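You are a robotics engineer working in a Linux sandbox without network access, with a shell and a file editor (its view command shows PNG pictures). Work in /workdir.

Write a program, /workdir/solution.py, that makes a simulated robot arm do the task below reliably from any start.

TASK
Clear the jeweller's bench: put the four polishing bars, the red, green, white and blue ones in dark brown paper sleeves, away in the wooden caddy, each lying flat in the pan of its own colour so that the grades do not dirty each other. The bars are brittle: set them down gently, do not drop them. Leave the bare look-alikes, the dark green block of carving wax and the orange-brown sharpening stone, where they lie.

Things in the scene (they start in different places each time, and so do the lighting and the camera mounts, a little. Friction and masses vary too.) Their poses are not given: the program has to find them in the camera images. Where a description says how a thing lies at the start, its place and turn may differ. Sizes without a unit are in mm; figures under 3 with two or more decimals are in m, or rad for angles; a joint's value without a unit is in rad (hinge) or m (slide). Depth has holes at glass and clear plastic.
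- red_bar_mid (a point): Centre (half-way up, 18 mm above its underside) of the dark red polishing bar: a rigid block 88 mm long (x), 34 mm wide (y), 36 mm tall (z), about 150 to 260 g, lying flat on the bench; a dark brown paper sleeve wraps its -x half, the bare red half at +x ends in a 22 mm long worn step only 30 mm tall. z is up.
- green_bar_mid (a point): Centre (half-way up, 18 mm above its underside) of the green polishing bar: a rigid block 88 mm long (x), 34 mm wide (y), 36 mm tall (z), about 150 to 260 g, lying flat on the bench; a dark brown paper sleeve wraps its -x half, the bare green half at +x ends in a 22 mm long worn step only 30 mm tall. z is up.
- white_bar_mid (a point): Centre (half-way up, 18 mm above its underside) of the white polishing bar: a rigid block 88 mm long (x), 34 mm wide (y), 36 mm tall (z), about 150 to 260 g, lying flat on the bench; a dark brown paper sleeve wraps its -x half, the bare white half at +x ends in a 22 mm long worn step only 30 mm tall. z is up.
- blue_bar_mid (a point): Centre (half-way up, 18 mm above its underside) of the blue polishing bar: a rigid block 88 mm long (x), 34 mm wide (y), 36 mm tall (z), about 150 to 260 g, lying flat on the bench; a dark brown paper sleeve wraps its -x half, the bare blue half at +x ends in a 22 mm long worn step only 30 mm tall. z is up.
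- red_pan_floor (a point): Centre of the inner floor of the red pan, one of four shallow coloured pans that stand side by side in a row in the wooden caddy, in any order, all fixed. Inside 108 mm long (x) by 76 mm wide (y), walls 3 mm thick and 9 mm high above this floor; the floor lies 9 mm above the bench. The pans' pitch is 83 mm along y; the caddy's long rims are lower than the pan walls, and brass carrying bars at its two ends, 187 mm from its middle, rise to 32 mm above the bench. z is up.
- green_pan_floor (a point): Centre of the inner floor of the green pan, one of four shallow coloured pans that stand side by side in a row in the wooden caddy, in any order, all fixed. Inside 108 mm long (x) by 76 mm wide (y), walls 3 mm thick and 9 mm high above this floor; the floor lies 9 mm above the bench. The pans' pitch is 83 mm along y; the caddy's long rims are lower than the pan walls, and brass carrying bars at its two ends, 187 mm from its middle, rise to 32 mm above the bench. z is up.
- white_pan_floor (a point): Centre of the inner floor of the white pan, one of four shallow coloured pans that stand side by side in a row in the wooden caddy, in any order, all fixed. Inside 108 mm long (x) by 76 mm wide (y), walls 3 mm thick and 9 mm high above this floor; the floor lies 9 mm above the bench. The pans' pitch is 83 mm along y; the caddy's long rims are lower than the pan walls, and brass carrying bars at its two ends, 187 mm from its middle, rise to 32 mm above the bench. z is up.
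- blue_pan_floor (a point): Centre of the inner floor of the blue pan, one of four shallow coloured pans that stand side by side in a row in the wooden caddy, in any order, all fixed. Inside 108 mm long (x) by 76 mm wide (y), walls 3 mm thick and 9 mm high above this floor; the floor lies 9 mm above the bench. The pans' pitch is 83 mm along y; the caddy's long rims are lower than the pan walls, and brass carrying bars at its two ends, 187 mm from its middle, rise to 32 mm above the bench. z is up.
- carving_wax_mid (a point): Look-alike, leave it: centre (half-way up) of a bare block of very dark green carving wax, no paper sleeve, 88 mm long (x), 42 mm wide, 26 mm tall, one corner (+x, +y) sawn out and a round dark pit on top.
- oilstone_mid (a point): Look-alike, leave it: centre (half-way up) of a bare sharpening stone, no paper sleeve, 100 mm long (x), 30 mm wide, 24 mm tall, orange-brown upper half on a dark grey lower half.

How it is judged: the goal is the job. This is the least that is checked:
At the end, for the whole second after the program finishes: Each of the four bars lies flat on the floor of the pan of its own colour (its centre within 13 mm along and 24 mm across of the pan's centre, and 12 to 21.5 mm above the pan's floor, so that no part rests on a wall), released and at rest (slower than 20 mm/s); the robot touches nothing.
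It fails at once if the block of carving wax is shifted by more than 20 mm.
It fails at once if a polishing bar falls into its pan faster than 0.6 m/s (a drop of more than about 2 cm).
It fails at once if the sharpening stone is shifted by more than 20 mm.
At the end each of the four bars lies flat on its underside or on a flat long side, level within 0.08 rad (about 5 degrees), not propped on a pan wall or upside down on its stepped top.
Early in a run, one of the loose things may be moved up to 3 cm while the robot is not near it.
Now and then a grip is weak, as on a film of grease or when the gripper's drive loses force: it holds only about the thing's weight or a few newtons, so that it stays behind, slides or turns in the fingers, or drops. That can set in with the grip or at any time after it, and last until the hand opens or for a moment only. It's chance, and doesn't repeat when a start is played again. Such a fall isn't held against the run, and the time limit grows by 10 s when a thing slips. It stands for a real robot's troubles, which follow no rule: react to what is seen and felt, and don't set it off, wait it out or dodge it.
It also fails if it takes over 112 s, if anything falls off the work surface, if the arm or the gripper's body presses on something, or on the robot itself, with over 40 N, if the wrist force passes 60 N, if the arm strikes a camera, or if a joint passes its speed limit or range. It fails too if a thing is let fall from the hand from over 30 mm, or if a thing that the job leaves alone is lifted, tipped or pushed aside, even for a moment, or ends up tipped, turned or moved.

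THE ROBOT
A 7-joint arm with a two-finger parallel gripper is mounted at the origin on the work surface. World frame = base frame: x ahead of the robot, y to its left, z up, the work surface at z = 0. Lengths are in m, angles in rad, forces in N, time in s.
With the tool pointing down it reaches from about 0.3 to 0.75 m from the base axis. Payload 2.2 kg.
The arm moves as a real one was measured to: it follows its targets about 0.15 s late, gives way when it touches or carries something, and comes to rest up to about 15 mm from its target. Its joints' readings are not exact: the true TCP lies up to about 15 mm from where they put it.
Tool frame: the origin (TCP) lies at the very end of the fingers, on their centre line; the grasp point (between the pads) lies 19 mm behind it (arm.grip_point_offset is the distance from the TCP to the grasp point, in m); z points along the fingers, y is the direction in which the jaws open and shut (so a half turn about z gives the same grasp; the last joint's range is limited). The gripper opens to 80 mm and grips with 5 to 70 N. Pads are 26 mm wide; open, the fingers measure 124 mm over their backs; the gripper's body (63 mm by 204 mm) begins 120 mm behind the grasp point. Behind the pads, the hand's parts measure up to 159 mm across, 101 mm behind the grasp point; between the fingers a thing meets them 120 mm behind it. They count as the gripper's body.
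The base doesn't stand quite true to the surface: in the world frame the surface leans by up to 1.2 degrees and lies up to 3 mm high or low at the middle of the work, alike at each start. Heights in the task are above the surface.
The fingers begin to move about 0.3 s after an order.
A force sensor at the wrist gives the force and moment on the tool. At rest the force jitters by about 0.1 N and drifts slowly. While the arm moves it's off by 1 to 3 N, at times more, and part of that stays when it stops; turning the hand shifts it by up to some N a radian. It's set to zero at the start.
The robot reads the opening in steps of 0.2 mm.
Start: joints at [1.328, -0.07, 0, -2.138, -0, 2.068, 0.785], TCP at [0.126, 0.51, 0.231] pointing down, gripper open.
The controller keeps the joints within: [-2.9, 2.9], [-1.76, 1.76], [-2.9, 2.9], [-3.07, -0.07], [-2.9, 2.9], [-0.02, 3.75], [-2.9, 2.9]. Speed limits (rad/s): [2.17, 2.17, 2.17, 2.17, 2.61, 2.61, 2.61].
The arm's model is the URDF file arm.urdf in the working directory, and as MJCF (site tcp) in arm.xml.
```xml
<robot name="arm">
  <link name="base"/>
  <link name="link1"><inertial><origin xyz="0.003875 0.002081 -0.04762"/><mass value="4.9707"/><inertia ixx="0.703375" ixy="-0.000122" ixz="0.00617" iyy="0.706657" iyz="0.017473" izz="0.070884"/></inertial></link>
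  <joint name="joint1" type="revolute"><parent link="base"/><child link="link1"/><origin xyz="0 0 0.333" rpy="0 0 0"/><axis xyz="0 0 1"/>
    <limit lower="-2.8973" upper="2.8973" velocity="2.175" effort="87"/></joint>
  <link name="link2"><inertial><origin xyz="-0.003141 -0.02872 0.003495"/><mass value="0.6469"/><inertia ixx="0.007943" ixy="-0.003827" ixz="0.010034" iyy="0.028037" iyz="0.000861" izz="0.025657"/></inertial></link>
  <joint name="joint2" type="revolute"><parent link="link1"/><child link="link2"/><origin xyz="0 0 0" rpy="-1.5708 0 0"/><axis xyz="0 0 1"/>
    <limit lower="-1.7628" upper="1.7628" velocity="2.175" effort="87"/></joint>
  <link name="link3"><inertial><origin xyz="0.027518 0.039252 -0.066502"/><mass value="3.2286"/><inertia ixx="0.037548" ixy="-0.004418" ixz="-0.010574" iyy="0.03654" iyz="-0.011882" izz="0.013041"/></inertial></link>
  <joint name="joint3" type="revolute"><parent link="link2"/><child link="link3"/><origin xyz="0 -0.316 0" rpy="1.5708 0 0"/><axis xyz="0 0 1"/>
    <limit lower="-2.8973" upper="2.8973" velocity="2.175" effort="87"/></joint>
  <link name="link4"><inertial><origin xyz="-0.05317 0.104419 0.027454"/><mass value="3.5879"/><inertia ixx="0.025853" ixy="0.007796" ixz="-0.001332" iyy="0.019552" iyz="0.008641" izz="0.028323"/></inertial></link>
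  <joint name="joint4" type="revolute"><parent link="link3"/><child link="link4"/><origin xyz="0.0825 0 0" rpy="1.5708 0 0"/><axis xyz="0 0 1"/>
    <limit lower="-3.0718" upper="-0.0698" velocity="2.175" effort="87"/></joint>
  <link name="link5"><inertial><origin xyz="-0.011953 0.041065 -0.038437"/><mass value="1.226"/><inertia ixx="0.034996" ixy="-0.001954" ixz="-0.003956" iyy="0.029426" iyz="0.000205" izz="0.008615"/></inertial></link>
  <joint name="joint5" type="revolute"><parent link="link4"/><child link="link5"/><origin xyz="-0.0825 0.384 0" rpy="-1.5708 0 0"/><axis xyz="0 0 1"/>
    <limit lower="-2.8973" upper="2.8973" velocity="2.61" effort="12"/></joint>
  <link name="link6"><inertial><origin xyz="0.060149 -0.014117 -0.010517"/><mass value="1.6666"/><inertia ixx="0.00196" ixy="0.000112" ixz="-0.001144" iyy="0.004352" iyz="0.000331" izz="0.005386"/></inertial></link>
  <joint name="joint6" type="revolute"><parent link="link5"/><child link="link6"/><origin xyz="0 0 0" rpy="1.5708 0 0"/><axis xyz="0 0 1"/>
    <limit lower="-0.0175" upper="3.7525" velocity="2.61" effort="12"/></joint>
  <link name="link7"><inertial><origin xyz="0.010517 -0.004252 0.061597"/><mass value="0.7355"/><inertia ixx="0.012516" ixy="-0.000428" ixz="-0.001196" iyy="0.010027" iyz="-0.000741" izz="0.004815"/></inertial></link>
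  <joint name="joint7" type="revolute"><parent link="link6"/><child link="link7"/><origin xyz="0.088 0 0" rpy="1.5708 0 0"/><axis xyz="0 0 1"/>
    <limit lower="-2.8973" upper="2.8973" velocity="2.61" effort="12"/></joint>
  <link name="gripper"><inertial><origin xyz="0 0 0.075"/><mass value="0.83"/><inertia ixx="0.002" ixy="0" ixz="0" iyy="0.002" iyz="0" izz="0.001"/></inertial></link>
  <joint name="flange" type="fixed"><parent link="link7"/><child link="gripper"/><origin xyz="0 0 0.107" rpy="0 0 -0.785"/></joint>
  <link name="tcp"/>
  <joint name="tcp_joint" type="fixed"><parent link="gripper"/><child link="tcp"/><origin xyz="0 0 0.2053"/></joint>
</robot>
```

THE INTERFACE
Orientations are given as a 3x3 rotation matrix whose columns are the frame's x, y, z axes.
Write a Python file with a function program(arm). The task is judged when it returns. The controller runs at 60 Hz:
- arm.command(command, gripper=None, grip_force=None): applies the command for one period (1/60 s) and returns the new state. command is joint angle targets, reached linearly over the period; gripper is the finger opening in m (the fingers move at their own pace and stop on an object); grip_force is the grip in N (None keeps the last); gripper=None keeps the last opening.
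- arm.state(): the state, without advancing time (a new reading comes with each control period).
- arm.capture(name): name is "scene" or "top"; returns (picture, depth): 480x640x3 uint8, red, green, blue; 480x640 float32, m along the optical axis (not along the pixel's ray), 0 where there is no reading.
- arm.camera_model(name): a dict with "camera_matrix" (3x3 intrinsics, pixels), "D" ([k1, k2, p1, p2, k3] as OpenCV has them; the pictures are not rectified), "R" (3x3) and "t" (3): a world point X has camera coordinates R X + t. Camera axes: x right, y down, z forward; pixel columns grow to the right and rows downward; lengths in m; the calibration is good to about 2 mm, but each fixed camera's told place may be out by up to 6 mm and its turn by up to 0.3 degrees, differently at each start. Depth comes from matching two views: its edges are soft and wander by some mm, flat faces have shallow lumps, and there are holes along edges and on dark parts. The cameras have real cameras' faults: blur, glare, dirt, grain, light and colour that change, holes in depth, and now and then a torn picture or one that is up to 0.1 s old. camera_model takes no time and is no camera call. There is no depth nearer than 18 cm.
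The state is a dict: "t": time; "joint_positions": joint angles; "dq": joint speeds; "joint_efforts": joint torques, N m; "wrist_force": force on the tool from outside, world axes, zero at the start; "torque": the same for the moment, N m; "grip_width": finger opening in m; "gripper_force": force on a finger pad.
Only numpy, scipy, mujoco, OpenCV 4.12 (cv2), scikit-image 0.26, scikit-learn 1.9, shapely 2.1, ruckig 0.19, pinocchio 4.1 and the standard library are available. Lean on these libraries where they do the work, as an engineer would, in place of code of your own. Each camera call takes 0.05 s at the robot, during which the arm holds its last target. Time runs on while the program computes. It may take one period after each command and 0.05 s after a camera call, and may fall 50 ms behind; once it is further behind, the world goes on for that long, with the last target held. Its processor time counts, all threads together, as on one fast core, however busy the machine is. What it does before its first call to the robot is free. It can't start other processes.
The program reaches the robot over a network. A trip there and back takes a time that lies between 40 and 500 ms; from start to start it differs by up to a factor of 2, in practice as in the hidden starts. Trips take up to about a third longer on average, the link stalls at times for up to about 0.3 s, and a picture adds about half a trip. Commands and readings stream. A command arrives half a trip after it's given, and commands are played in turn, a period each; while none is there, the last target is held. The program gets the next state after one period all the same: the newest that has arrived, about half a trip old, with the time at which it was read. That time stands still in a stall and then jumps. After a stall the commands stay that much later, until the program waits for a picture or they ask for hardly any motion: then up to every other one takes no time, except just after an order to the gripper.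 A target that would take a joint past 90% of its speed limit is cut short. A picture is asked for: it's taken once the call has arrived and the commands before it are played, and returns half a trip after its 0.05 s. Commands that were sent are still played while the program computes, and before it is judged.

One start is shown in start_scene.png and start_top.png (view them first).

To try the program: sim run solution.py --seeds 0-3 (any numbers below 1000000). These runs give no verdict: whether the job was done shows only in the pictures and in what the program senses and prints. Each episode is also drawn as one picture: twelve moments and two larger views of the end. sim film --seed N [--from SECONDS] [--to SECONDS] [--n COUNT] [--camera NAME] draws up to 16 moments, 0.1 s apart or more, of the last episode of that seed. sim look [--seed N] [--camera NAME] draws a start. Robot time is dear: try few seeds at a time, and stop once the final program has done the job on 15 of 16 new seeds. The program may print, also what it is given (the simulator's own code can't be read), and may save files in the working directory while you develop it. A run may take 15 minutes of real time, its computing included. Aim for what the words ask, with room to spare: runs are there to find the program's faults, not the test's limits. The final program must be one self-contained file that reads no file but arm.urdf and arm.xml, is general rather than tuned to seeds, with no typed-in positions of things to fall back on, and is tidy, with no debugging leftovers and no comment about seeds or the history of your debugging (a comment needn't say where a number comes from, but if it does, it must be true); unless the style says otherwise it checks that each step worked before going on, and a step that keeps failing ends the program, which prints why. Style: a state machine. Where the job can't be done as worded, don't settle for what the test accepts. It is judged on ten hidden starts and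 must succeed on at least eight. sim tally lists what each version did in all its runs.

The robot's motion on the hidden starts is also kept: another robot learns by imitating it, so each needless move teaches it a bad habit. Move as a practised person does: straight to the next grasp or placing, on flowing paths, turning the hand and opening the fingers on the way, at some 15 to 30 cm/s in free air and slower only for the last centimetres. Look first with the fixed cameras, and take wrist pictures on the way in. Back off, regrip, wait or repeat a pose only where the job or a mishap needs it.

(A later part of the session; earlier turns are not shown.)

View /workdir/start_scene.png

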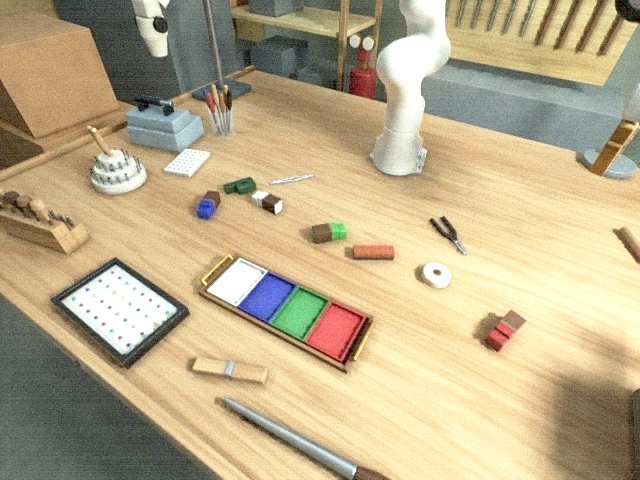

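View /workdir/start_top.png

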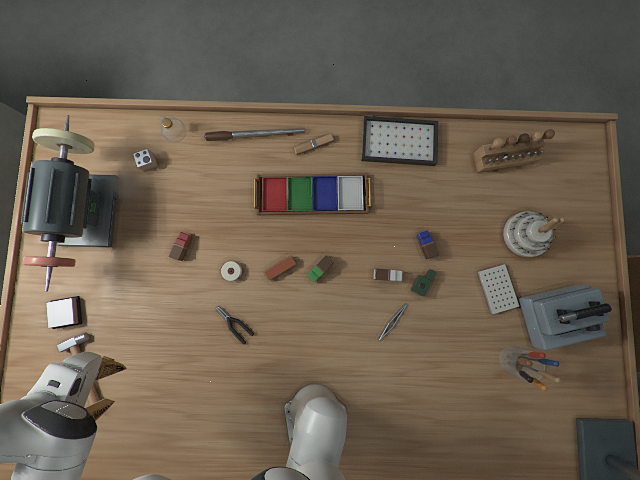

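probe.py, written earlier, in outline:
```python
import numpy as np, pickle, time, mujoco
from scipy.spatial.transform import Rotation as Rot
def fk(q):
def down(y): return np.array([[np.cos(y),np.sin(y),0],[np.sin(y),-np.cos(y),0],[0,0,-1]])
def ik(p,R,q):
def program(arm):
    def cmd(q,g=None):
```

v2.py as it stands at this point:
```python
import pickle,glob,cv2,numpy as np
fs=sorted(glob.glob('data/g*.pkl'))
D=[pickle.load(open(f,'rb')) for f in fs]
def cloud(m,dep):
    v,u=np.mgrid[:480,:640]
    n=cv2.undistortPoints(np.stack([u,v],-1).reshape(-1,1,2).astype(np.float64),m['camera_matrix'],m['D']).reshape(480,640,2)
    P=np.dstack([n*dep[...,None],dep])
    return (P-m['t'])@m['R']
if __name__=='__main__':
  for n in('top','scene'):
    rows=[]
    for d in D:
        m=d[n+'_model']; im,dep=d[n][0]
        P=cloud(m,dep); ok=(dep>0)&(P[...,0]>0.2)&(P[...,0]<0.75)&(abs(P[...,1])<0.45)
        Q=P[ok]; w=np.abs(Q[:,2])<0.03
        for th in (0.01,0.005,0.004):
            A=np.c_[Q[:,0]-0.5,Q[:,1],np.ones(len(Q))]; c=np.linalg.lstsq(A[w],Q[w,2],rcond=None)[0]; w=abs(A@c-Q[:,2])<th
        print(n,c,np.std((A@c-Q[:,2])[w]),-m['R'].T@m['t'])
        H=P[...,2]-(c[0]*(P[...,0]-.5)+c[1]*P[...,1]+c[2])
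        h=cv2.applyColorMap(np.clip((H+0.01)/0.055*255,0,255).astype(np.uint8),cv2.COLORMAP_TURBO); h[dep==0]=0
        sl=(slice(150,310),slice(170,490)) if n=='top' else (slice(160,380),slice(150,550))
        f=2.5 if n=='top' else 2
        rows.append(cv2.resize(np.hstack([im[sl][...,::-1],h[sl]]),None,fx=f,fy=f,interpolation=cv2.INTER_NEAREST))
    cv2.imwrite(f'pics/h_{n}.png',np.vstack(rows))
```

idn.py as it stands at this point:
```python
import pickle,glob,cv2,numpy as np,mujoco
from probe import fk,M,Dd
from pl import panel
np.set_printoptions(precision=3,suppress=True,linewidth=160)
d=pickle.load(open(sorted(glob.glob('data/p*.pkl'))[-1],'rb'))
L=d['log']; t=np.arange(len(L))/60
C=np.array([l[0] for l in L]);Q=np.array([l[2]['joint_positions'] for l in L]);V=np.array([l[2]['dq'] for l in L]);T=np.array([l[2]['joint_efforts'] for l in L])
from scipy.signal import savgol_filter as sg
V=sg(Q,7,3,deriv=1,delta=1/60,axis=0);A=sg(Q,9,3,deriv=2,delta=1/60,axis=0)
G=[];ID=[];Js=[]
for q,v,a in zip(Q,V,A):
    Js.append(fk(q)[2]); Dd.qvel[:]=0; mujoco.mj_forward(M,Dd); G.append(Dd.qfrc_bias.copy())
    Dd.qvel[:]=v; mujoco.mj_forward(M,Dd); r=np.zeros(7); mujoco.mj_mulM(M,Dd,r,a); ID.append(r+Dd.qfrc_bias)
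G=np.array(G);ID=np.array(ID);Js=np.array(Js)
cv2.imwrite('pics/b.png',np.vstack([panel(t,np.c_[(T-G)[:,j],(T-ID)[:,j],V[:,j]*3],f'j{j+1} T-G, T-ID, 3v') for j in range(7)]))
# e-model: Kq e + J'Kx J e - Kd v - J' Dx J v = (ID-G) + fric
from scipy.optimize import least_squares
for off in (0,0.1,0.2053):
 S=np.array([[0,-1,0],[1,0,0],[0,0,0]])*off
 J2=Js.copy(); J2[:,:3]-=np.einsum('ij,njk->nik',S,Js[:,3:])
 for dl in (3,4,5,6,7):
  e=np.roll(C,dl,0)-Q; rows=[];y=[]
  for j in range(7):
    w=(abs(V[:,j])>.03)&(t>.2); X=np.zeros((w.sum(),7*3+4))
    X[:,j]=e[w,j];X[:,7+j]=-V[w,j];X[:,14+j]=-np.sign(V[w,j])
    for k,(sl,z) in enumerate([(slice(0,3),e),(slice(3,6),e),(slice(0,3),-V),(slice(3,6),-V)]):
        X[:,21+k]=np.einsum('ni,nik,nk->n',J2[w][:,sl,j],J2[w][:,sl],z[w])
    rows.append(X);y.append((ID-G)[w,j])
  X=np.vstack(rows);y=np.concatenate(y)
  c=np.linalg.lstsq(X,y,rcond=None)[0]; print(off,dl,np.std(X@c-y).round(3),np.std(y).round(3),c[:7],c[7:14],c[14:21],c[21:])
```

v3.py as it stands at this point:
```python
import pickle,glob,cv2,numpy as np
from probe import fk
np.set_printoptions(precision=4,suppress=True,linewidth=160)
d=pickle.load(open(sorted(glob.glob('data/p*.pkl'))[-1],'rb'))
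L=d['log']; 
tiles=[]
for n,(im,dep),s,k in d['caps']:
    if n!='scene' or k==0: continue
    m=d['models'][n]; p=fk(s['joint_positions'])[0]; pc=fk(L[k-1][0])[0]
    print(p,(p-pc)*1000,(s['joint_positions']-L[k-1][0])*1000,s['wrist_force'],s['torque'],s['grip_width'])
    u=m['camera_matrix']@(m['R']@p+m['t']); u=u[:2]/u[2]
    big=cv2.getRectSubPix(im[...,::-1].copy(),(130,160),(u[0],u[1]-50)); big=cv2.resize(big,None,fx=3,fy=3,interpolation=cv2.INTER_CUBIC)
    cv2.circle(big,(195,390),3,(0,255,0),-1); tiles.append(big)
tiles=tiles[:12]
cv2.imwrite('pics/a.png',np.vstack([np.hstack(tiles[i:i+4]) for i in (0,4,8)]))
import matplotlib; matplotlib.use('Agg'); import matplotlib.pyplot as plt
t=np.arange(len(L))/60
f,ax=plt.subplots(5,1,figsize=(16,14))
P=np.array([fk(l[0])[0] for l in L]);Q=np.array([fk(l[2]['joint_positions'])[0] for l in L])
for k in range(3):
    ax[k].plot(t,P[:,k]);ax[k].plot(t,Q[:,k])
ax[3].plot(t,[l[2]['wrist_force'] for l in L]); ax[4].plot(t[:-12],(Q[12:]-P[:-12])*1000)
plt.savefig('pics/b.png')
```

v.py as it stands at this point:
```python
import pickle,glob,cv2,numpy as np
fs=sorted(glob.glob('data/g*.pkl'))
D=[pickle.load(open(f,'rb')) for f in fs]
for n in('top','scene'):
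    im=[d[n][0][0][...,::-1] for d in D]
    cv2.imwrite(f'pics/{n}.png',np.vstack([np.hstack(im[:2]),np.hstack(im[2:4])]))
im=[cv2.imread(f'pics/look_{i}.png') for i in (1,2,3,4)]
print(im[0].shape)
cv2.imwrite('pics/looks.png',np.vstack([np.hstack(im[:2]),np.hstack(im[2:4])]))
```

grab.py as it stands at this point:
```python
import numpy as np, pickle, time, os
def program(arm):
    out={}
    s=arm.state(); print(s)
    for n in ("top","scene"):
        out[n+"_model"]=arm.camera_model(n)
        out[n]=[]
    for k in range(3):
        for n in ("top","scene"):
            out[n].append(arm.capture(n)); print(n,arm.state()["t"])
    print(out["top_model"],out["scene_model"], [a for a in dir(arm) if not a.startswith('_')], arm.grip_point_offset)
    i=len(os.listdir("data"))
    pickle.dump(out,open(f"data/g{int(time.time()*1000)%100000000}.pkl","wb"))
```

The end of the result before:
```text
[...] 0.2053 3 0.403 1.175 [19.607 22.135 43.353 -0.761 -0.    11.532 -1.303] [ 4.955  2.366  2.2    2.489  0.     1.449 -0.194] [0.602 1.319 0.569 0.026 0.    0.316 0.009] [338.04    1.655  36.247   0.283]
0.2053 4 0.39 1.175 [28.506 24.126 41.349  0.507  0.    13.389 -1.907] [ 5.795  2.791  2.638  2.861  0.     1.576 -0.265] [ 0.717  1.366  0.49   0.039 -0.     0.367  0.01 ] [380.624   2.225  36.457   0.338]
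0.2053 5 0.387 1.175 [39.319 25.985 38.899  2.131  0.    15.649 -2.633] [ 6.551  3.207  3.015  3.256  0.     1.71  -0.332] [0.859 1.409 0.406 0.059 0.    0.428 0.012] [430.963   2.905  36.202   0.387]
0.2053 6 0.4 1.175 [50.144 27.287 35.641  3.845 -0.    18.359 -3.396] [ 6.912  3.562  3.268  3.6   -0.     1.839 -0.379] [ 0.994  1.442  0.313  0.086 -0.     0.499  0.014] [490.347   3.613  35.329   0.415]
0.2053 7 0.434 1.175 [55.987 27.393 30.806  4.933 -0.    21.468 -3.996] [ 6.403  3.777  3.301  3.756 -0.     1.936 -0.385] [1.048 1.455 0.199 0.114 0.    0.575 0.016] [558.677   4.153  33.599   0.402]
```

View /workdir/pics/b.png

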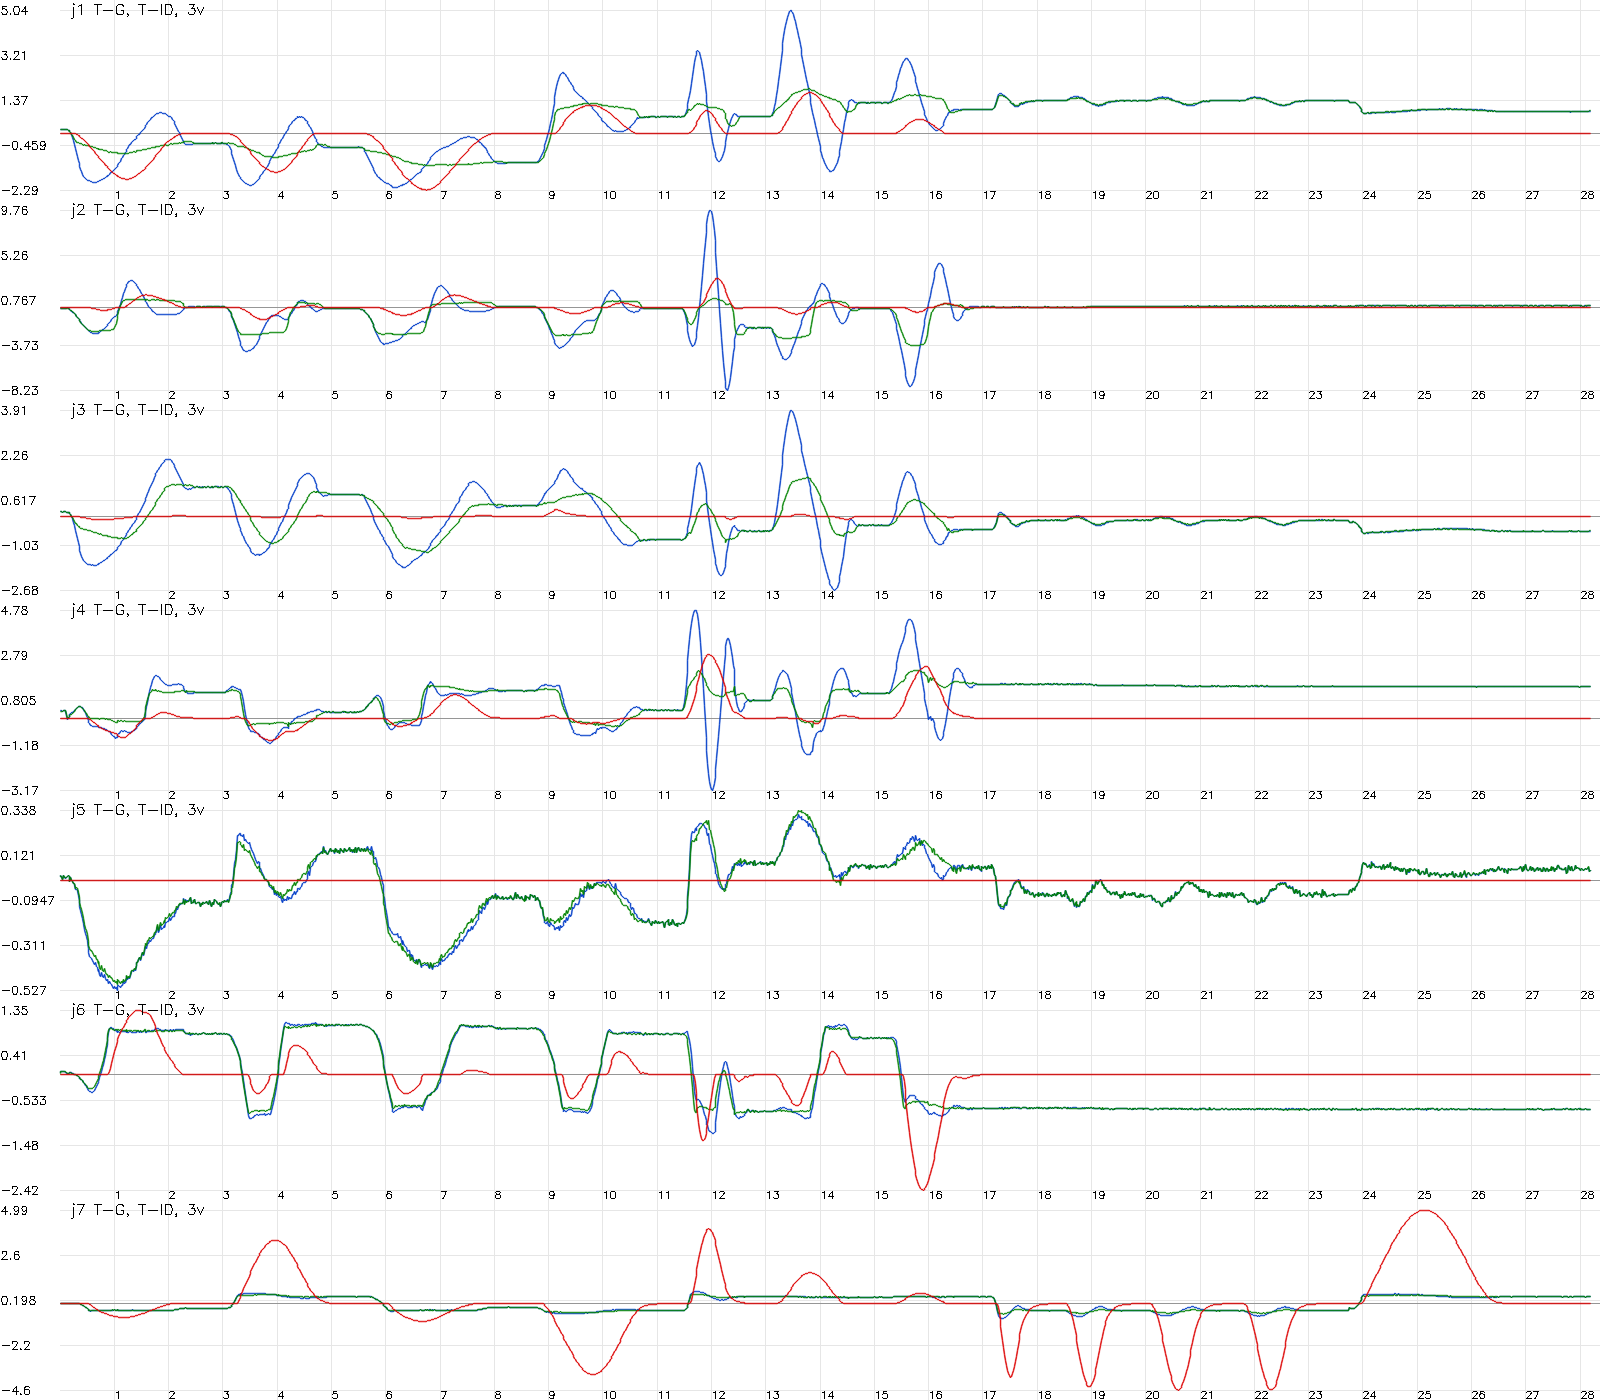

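```bash
cd /workdir; cat >> idn.py <<'E'
print('----')
for off in (0,0.1,0.2053):
 S=np.array([[0,-1,0],[1,0,0],[0,0,0]])*off
 J2=Js.copy(); J2[:,:3]-=np.einsum('ij,njk->nik',S,Js[:,3:])
 for dl in (3,4,5,6,7):
  e=np.roll(C,dl,0)-Q; rows=[];y=[]
  for j in range(7):
    w=(t>.2); X=np.zeros((w.sum(),7*3+4))
    X[:,j]=e[w,j];X[:,7+j]=-V[w,j];X[:,14+j]=1
    for k,(sl,z) in enumerate([(slice(0,3),e),(slice(3,6),e),(slice(0,3),-V),(slice(3,6),-V)]):
        X[:,21+k]=np.einsum('ni,nik,nk->n',J2[w][:,sl,j],J2[w][:,sl],z[w])
    rows.append(X);y.append((T-G)[w,j])
  X=np.vstack(rows);y=np.concatenate(y)
  c=np.linalg.lstsq(X,y,rcond=None)[0]; print(off,dl,np.std(X@c-y).round(3),np.std(y).round(3),c[:7],c[7:14],c[14:21],c[21:])
for j in range(7):
    w=abs(V[:,j])>.02
    if w.sum()<5: continue
    X=np.c_[np.sign(V[w,j]),V[w,j],np.ones(w.sum())]; print(j,np.linalg.lstsq(X,(T-ID)[w,j],rcond=None)[0])
E
python idn.py | sed -n '/----/,$p'
```

```text
----
0 3 0.388 1.094 [  54.757   50.317   42.44    21.812 1135.575   21.265    1.375] [11.084  6.179  1.659  6.135 -5.229  2.914  0.054] [ 0.292 -0.461  0.254  0.281  0.022 -0.048 -0.043] [245.941  -0.384  19.985  -0.201]
0 4 0.373 1.094 [  57.924   54.553   42.328   23.991 1488.591   21.452    1.464] [10.775  6.651  1.478  6.375 -5.129  2.783  0.057] [ 0.276 -0.437  0.26   0.207  0.028 -0.067 -0.042] [281.482  -0.52   20.423  -0.231]
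0 5 0.367 1.094 [  60.442   58.931   42.098   25.901 1910.516   21.394    1.566] [10.24   7.051  0.997  6.482 -5.015  2.597  0.061] [ 0.265 -0.411  0.265  0.135  0.034 -0.089 -0.042] [319.436  -0.691  20.035  -0.266]
0 6 0.372 1.094 [  62.232   63.297   41.691   27.396 2387.565   21.155    1.677] [ 9.488  7.334  0.12   6.429 -4.855  2.37   0.063] [ 0.259 -0.385  0.267  0.069  0.04  -0.112 -0.042] [357.014  -0.885  18.477  -0.3  ]
0 7 0.389 1.094 [  63.279   67.351   41.037   28.382 2890.019   20.831    1.779] [ 8.544  7.431 -1.203  6.201 -4.622  2.118  0.06 ] [ 0.257 -0.363  0.266  0.017  0.046 -0.134 -0.041] [390.449  -1.081  15.509  -0.329]
0.1 3 0.333 1.094 [  47.596   41.614   45.228   19.128 1186.101   25.585    1.069] [ 9.915  5.431  5.77   5.746 -6.288  3.457 -0.086] [ 0.29  -0.375  0.24   0.278 -0.009 -0.003 -0.039] [314.684  -0.079  28.593  -0.063]
0.1 4 0.298 1.094 [  50.326   44.405   45.116   20.64  1195.516   26.546    1.077] [ 9.629  5.904  5.694  5.959 -6.257  3.372 -0.103] [ 0.272 -0.326  0.24   0.195 -0.009 -0.02  -0.038] [371.029  -0.136  30.538  -0.074]
0.1 5 0.267 1.094 [  52.521   47.192   44.844   21.824 1242.946   27.283    1.098] [ 9.143  6.364  5.295  6.069 -6.243  3.211 -0.116] [ 0.258 -0.267  0.237  0.105 -0.008 -0.044 -0.037] [436.986  -0.227  31.774  -0.092]
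0.1 6 0.245 1.094 [  54.157   49.986   44.333   22.567 1339.542   27.792    1.138] [ 8.471  6.806  4.443  6.058 -6.224  2.982 -0.127] [ 0.247 -0.2    0.233  0.014 -0.008 -0.073 -0.036] [510.698  -0.354  31.696  -0.115]
0.1 7 0.241 1.094 [  55.257   52.765   43.495   22.813 1492.195   28.093    1.198] [ 7.633  7.202  3.036  5.914 -6.169  2.698 -0.133] [ 0.24  -0.13   0.224 -0.073 -0.008 -0.106 -0.035] [587.459  -0.51   29.604  -0.141]
0.2053 3 0.32 1.094 [  41.149   31.216   47.742   19.441 2851.504   28.257    0.867] [ 8.757  4.492  6.342  5.609 -7.224  3.797 -0.205] [ 0.255 -0.364  0.201  0.312 -0.019  0.078 -0.035] [350.195   0.121  33.256   0.053]
0.2053 4 0.28 1.094 [  43.008   32.231   47.859   20.586 2638.83    29.87     0.801] [ 8.406  4.944  5.943  5.749 -7.189  3.739 -0.242] [ 0.229 -0.312  0.19   0.237 -0.022  0.074 -0.034] [415.115   0.136  35.776   0.062]
0.2053 5 0.24 1.094 [  44.179   32.895   47.835   21.323 2417.047   31.362    0.739] [ 7.854  5.414  5.131  5.788 -7.184  3.59  -0.277] [ 0.205 -0.247  0.174  0.157 -0.025  0.065 -0.032] [492.805   0.126  37.68    0.065]
0.2053 6 0.205 1.094 [  44.652   33.244   47.581   21.549 2196.038   32.71     0.692] [ 7.123  5.922  3.768  5.716 -7.208  3.35  -0.307] [ 0.184 -0.17   0.153  0.073 -0.029  0.05  -0.031] [582.458   0.083  38.309   0.061]
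0.2053 7 0.186 1.094 [  44.511   33.393   46.983   21.228 1990.36    33.89     0.67 ] [ 6.247  6.474  1.757  5.532 -7.256  3.023 -0.329] [ 0.165 -0.086  0.126 -0.009 -0.034  0.031 -0.029] [680.062   0.006  36.812   0.05 ]
0 [0.875 0.708 0.278]
1 [ 1.585  0.313 -1.104]
2 [  1.165 -10.138   0.15 ]
3 [0.716 0.386 0.586]
5 [ 0.859 -0.187  0.117]
6 [0.362 0.061 0.001]
```

```bash
cd /workdir; cat >> idn.py <<'E'
print('====')
Kq=np.array([40,30,50,25,35,25,10.]);Kx=np.array([750]*3+[15]*3);Dq=np.array([4,6,5,5,3,2,1.]);Dx=np.array([37]*3+[2]*3)
for n,_,s,k in d['caps'][2::2][:8]:
    k-=3;J=Js[k]; K=np.diag(Kq)+J.T@(Kx[:,None]*J); print((T-G)[k],K@(C[k]-Q[k]))
from scipy.signal import lfilter
def res(x):
    idx=np.arange(len(C)); Cd=np.stack([np.interp(idx-x[0],idx,C[:,j]) for j in range(7)],1)
    a=np.exp(-1/x[1]); Cd=lfilter([1-a],[1,-a],Cd-Cd[0],axis=0)+Cd[0]; e=Cd-Q
    kx=np.repeat(x[16:18],3);dx=np.repeat(x[18:20],3)
    r=x[2:9]*e-x[9:16]*V+np.einsum('nij,ni->nj',Js,kx*np.einsum('nij,nj->ni',Js,e)-dx*np.einsum('nij,nj->ni',Js,V))-(T-G)+x[20:27]
    return r[20:].ravel()
o=least_squares(res,np.r_[5,1,Kq,Dq,750,15,37,2,np.zeros(7)],loss='soft_l1',f_scale=.05);print(o.x,np.std(o.fun))
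E
python idn.py | sed -n '/====/,$p'
```

```text
====
[-0.368  0.083  1.096  1.142 -0.098  0.879 -0.264] [-0.328 -1.137  1.18   3.095 -0.045  2.18  -0.263]
[-0.559 -0.103  0.817  0.276  0.139  1.048  0.378] [-0.622 -1.178  0.748  2.513  0.206  2.314  0.356]
[-1.179  0.109  0.407  1.221 -0.098  0.964 -0.196] [-0.93  -1.204  0.631  3.435 -0.144  2.444 -0.213]
[ 0.688 -0.08  -0.812  0.356 -0.199  0.854 -0.377] [ 0.595 -1.014 -0.941  2.259 -0.268  1.97  -0.387]
[ 0.703 -2.033 -0.532  0.792  0.078 -0.767  0.37 ] [ 0.084 -1.241 -1.152 -0.419  0.023 -1.617  0.365]
[ 1.26  -0.072 -0.3    1.101  0.066  0.767  0.35 ] [ 0.552 -1.205 -0.951  2.913  0.064  2.052  0.332]
[ 0.979  0.07  -0.466  1.496  0.062 -0.709  0.376] [ 0.153 -0.083 -1.192  1.194 -0.102 -0.9    0.363]
[ 1.349  0.053 -0.113  1.501 -0.071 -0.699 -0.382] [ 0.515 -0.107 -0.86   1.224 -0.263 -0.875 -0.384]
[   0.667    8.185   63.198   57.266   30.751   33.494 3078.673   23.335    1.239    6.266    3.723   -4.372    5.321    1.822    1.942   -0.073  248.91
   -0.032    3.144   -0.111    0.244   -0.548    0.167    0.131    0.034   -0.012   -0.107] 0.3672452086389983
/workdir/idn.py:58: RuntimeWarning: overflow encountered in multiply
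  r=x[2:9]*e-x[9:16]*V+np.einsum('nij,ni->nj',Js,kx*np.einsum('nij,nj->ni',Js,e)-dx*np.einsum('nij,nj->ni',Js,V))-(T-G)+x[20:27]
```

```bash
cd /workdir; python - <<'E'
s=open('idn.py').read()
a=s[:s.index("cv2.imwrite")]+"from scipy.optimize import least_squares\nS=np.array([[0,-1,0],[1,0,0],[0,0,0]])*.2053\nJs[:,:3]-=np.einsum('ij,njk->nik',S,Js[:,3:])\n"+s[s.index("print('====')"):]
a=a.replace("f_scale=.05)","f_scale=.05,bounds=(np.r_[0,.1,np.zeros(18),-np.ones(7)],np.r_[12,6,np.ones(14)*100,2000,50,100,10,np.ones(7)]),x_scale='jac')")
open('idn2.py','w').write(a)
E
python idn2.py
```

```text
====
[-0.368  0.083  1.096  1.142 -0.098  0.879 -0.264] [-0.557  0.018  0.943  1.273 -0.094  0.901 -0.264]
[-0.559 -0.103  0.817  0.276  0.139  1.048  0.378] [-0.587 -0.138  0.783  0.445  0.161  1.091  0.358]
[-1.179  0.109  0.407  1.221 -0.098  0.964 -0.196] [-1.098  0.082  0.48   1.387 -0.072  1.015 -0.217]
[ 0.688 -0.08  -0.812  0.356 -0.199  0.854 -0.377] [ 0.7   -0.093 -0.826  0.536 -0.193  0.904 -0.388]
[ 0.703 -2.033 -0.532  0.792  0.078 -0.767  0.37 ] [ 0.614 -2.044 -0.613  0.973  0.093 -0.7    0.363]
[ 1.26  -0.072 -0.3    1.101  0.066  0.767  0.35 ] [ 1.185 -0.09  -0.363  1.257  0.078  0.82   0.339]
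[ 0.979  0.07  -0.466  1.496  0.062 -0.709  0.376] [ 0.773  0.207 -0.648  1.498  0.025 -0.659  0.365]
[ 1.349  0.053 -0.113  1.501 -0.071 -0.699 -0.382] [ 1.184  0.186 -0.267  1.509 -0.109 -0.65  -0.382]
[  5.      3.287  46.117  36.528  44.382  19.819  99.993  33.414   1.611   5.698   6.724   2.66    4.858   0.004   2.611   0.    670.421   1.255  27.757
   0.164   0.157  -0.102   0.122   0.05   -0.053   0.035  -0.163] 0.2005614303766674
```

```bash
cd /workdir; mkdir -p looks; for s in $(seq 8 31); do f=$(sim look --seed $s --camera top | sed 's/picture: //'); mv $f looks/top_$s.png; done; python - <<'E'
import cv2,numpy as np
im=[cv2.resize(cv2.imread(f'looks/top_{s}.png')[140:340,150:500],None,fx=1.3,fy=1.3,interpolation=cv2.INTER_CUBIC) for s in range(8,32)]
cv2.imwrite('pics/a.png',np.vstack([np.hstack(im[i:i+4]) for i in range(0,24,4)]))
import pickle,glob
D=[pickle.load(open(f,'rb')) for f in sorted(glob.glob('data/g*.pkl'))]
z=lambda a:cv2.resize(a[...,::-1],None,fx=5,fy=5,interpolation=cv2.INTER_CUBIC)
cv2.imwrite('pics/b.png',np.vstack([z(D[0]['scene'][0][0][225:355,175:500]),z(D[1]['scene'][0][0][225:375,200:525])]))
E
```

View /workdir/pics/a.png

View /workdir/pics/b.png

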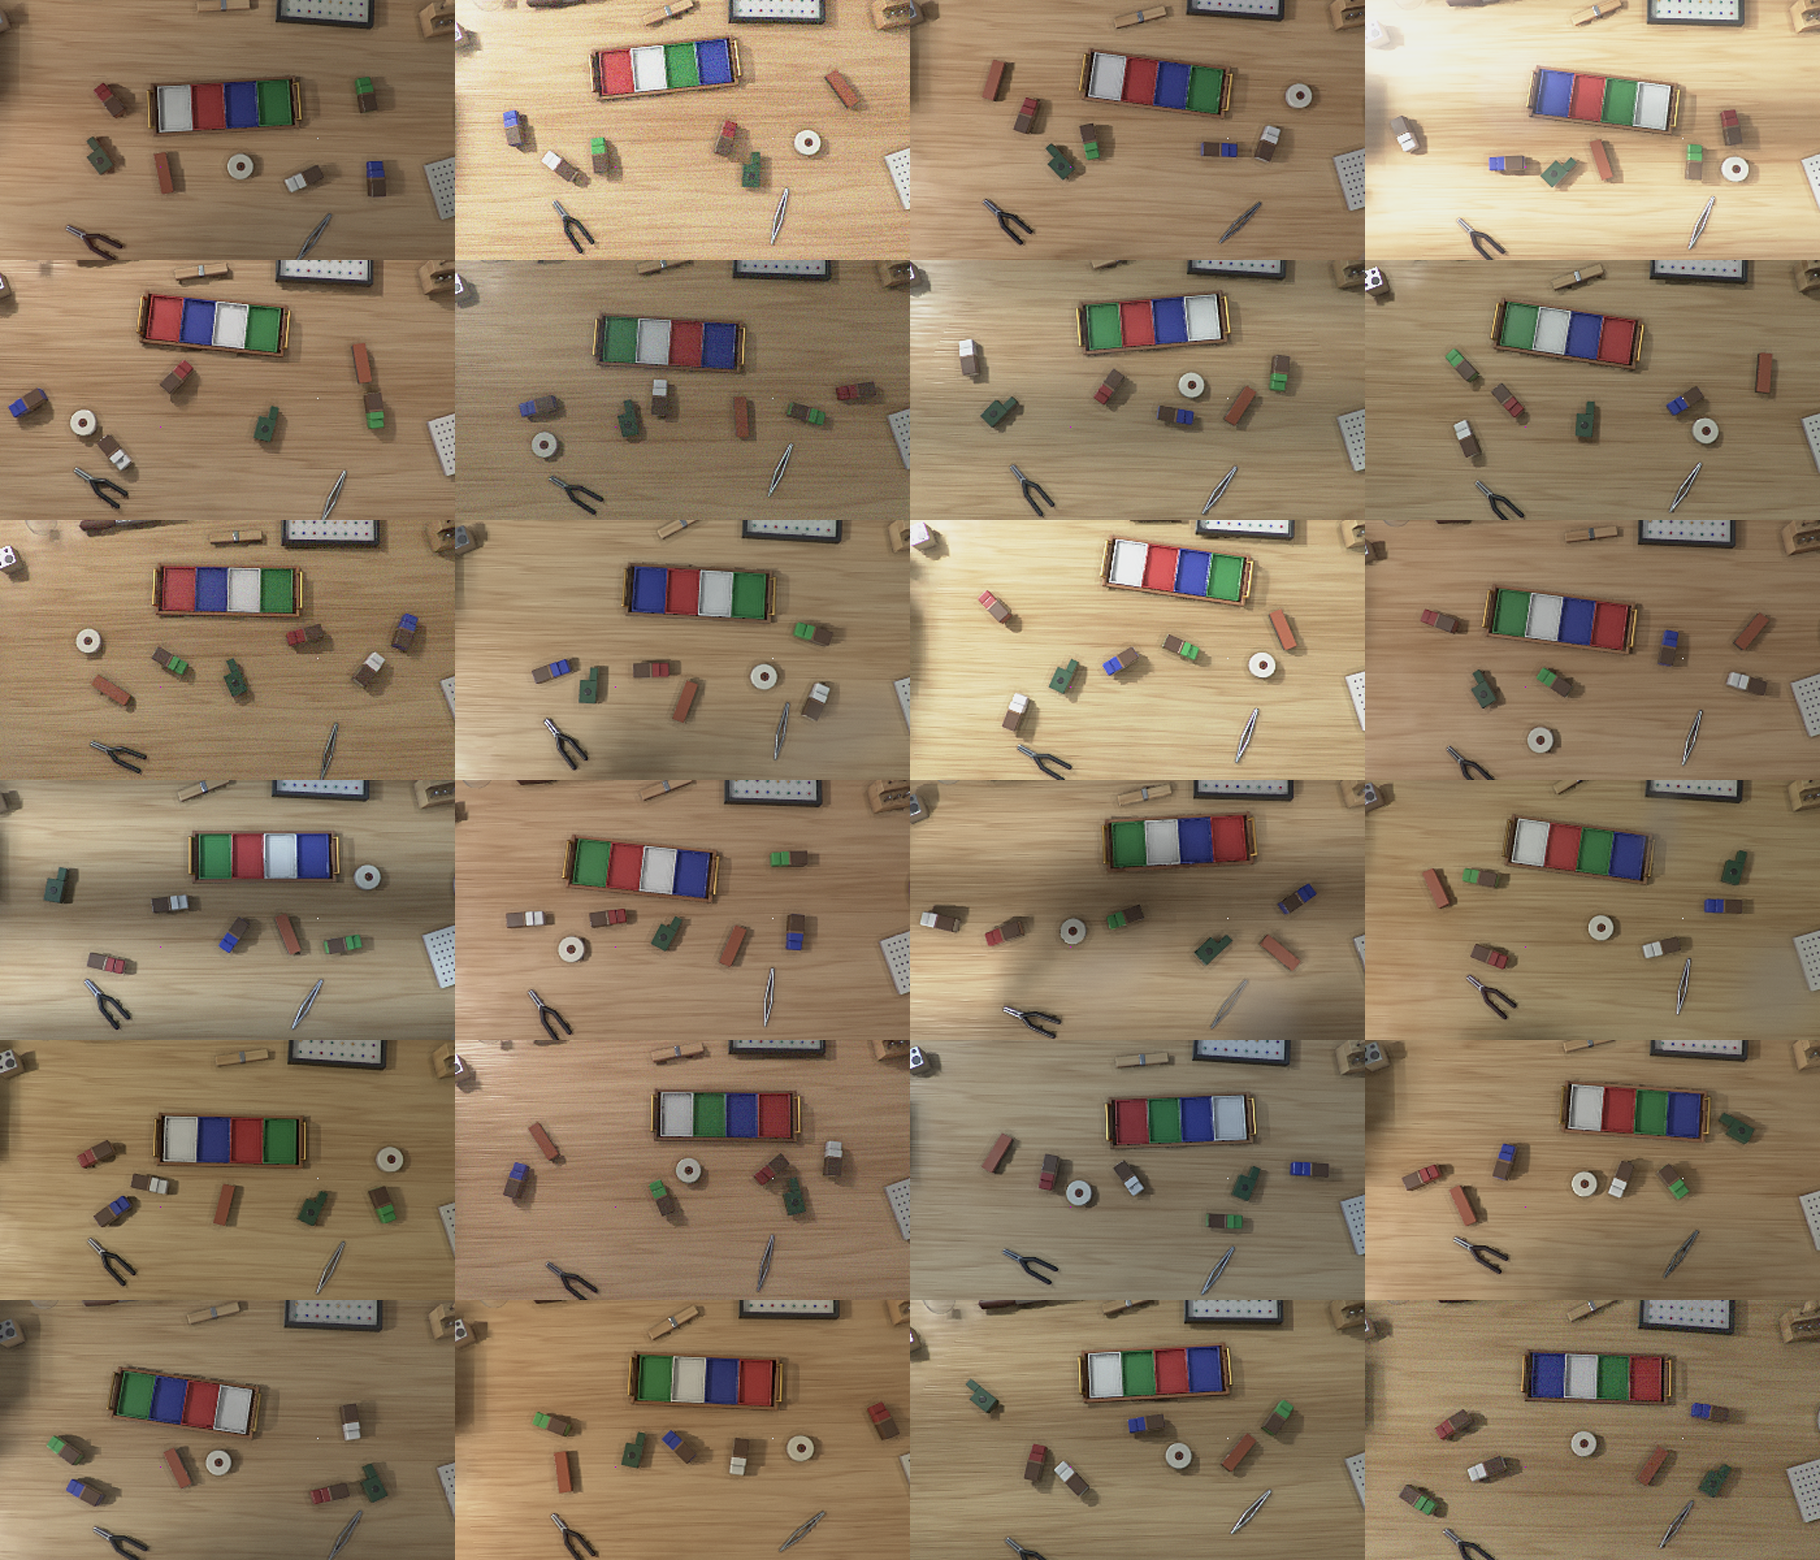

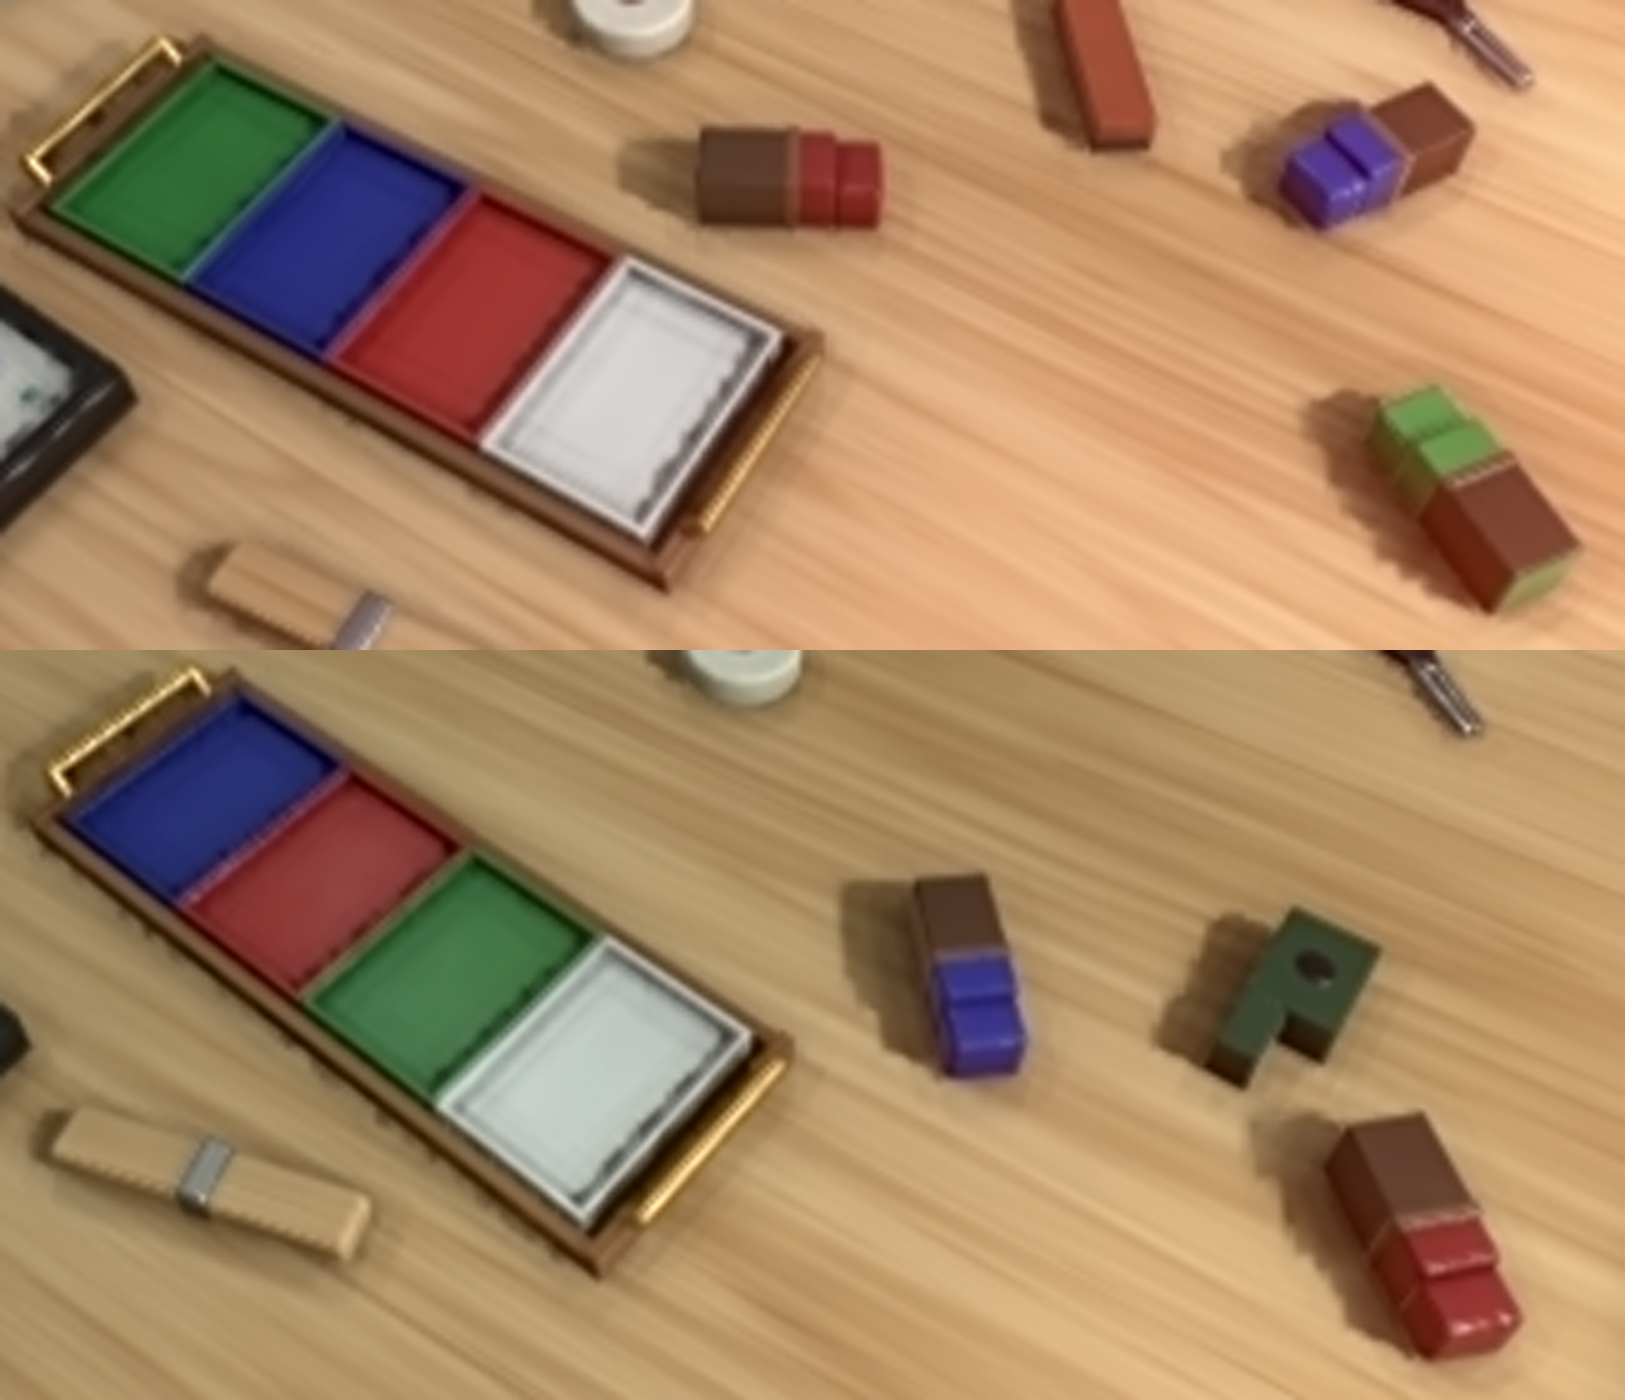

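```bash
cd /workdir; cat > grab.py <<'E'
import numpy as np, pickle, time
def program(arm):
    out={}
    for n in ("top","scene"):
        out[n+"_model"]=arm.camera_model(n)
        out[n]=[arm.capture(n)]
    print(arm.state()['t'])
    pickle.dump(out,open(f"data/g{int(time.time()*1000)%100000000}.pkl","wb"))
E
sim run grab.py --seeds 9,11,13,18,22,25,27,12 | grep -v peaks
cat > v5.py <<'E'
import pickle,glob,cv2,numpy as np
from probe import fk
from v2 import cloud
from scipy.optimize import least_squares
np.set_printoptions(precision=1,suppress=True,linewidth=160)
d=pickle.load(open(sorted(glob.glob('data/p*.pkl'))[-1],'rb'))
views=[]
for n,(im,dep),s,k in d['caps']:
    if n!='scene' or k==0: continue
    p,R,_=fk(s['joint_positions']); dm=cv2.medianBlur(dep,3)
    rng=cv2.morphologyEx(dm,cv2.MORPH_GRADIENT,np.ones((3,3)))
    ok=(dep>0)&(rng<.022*dm)
    T=(cloud(d['models'][n],dep)[ok]-p)@R*1000
    w=(abs(T[:,0])<70)&(abs(T[:,1])<130)&(T[:,2]<10)&(T[:,2]>-230); views.append((T[w],s['grip_width']*1000,R))
def box(d,r=0): 
    d=np.stack(d,-1)+r; return np.linalg.norm(np.maximum(d,0),axis=-1)+np.minimum(d.max(-1),0)-r
def sdf(T,w,h):
    x,y,s=abs(T[:,0]),abs(T[:,1]),-T[:,2]
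    th=np.interp(s,[0,38,75,125],[h[0],h[1],h[2],h[3]])
    f=box([x-h[4],np.maximum(w/2-y,(y-w/2-th)*.96),np.maximum(-s,s-125)])
    b=box([x-np.interp(s,[139,205],h[5:7]),y-np.interp(s,[139,165,205],h[7:10]),np.maximum(139-s,s-205)],5)
    return np.minimum(f,b)
def res(x):
    return np.concatenate([sdf(T[T[:,2]>-190][::2]-x[10+3*i:13+3*i],w,x[:10]) for i,(T,w,R) in enumerate(views)])
x0=np.r_[3,18,30,39,13,20,28,98,102,98,np.concatenate([np.array([-10,0,0])@R for _,_,R in views])]
o=least_squares(res,x0,loss='cauchy',f_scale=2); print(o.x[:10],np.median(abs(o.fun)))
A=[]
for i,(T,w,R) in enumerate(views):
    print(R@o.x[10+3*i:13+3*i]); T=T-o.x[10+3*i:13+3*i]; T=T.copy(); f=T[:,2]>-132; T[f,1]-=np.sign(T[f,1])*(w-60)/2
    if i<12:A.append(T)
A=np.vstack(A); im=np.full((1000,1700,3),255,np.uint8)
for g in range(0,240,20): cv2.line(im,(0,960-4*g),(1700,960-4*g),(255,200,200)); cv2.putText(im,str(g),(0,960-4*g),0,.5,(0,0,0))
for g in range(-120,121,20): cv2.line(im,(550+4*g,0),(550+4*g,1000),(255,200,200))
for g in range(-60,61,20): cv2.line(im,(1400+4*g,0),(1400+4*g,1000),(255,200,200))
for x,y,z in A:
    if abs(x)<8: cv2.circle(im,(int(550+4*y),int(960+4*z)),1,(0,0,0),-1)
    if 34<abs(y)<80 : cv2.circle(im,(int(1400+4*x),int(960+4*z)),1,(0,0,200) if y>0 else (0,120,0),-1)
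cv2.imwrite('pics/a.png',im)
E
python v5.py
```

View /workdir/pics/a.png

```text
seed 9: ran (1.76 s, 0.23 s of it while the program computed)
  printed:
    0.4417
seed 11: ran (1.71 s, 0.16 s of it while the program computed)
  printed:
    0.3833
seed 13: ran (1.7 s, 0.18 s of it while the program computed)
  printed:
    0.3833
seed 18: ran (1.64 s, 0.12 s of it while the program computed)
  printed:
    0.325
seed 22: ran (1.66 s, 0.12 s of it while the program computed)
  printed:
    0.3417
seed 25: ran (1.69 s, 0.16 s of it while the program computed)
  printed:
    0.375
seed 27: ran (1.52 s)
  printed:
    0.2
seed 12: ran (1.7 s, 0.14 s of it while the program computed)
  printed:
    0.375
8 run
[  0.7  13.3  35.3  39.   12.7  20.9  19.  101.4 101.5  95. ] 1.1970797512435674
[-9.5 -4.   9.2]
[-8.3 -2.4  1.4]
[-5.   2.3 -8.2]
[-9.2  1.6  3.9]
[-9.6  5.9  0.8]
[-9.2 -0.  11.3]
[-8.1  0.5  1.6]
[-8.8  0.2  3.8]
[-8.7 -1.2  5.2]
[-6.5 -1.4 -2.1]
[-7.6  0.3  0.4]
[-8.7  0.4  3.3]
[-9.5  3.2  4.9]
```

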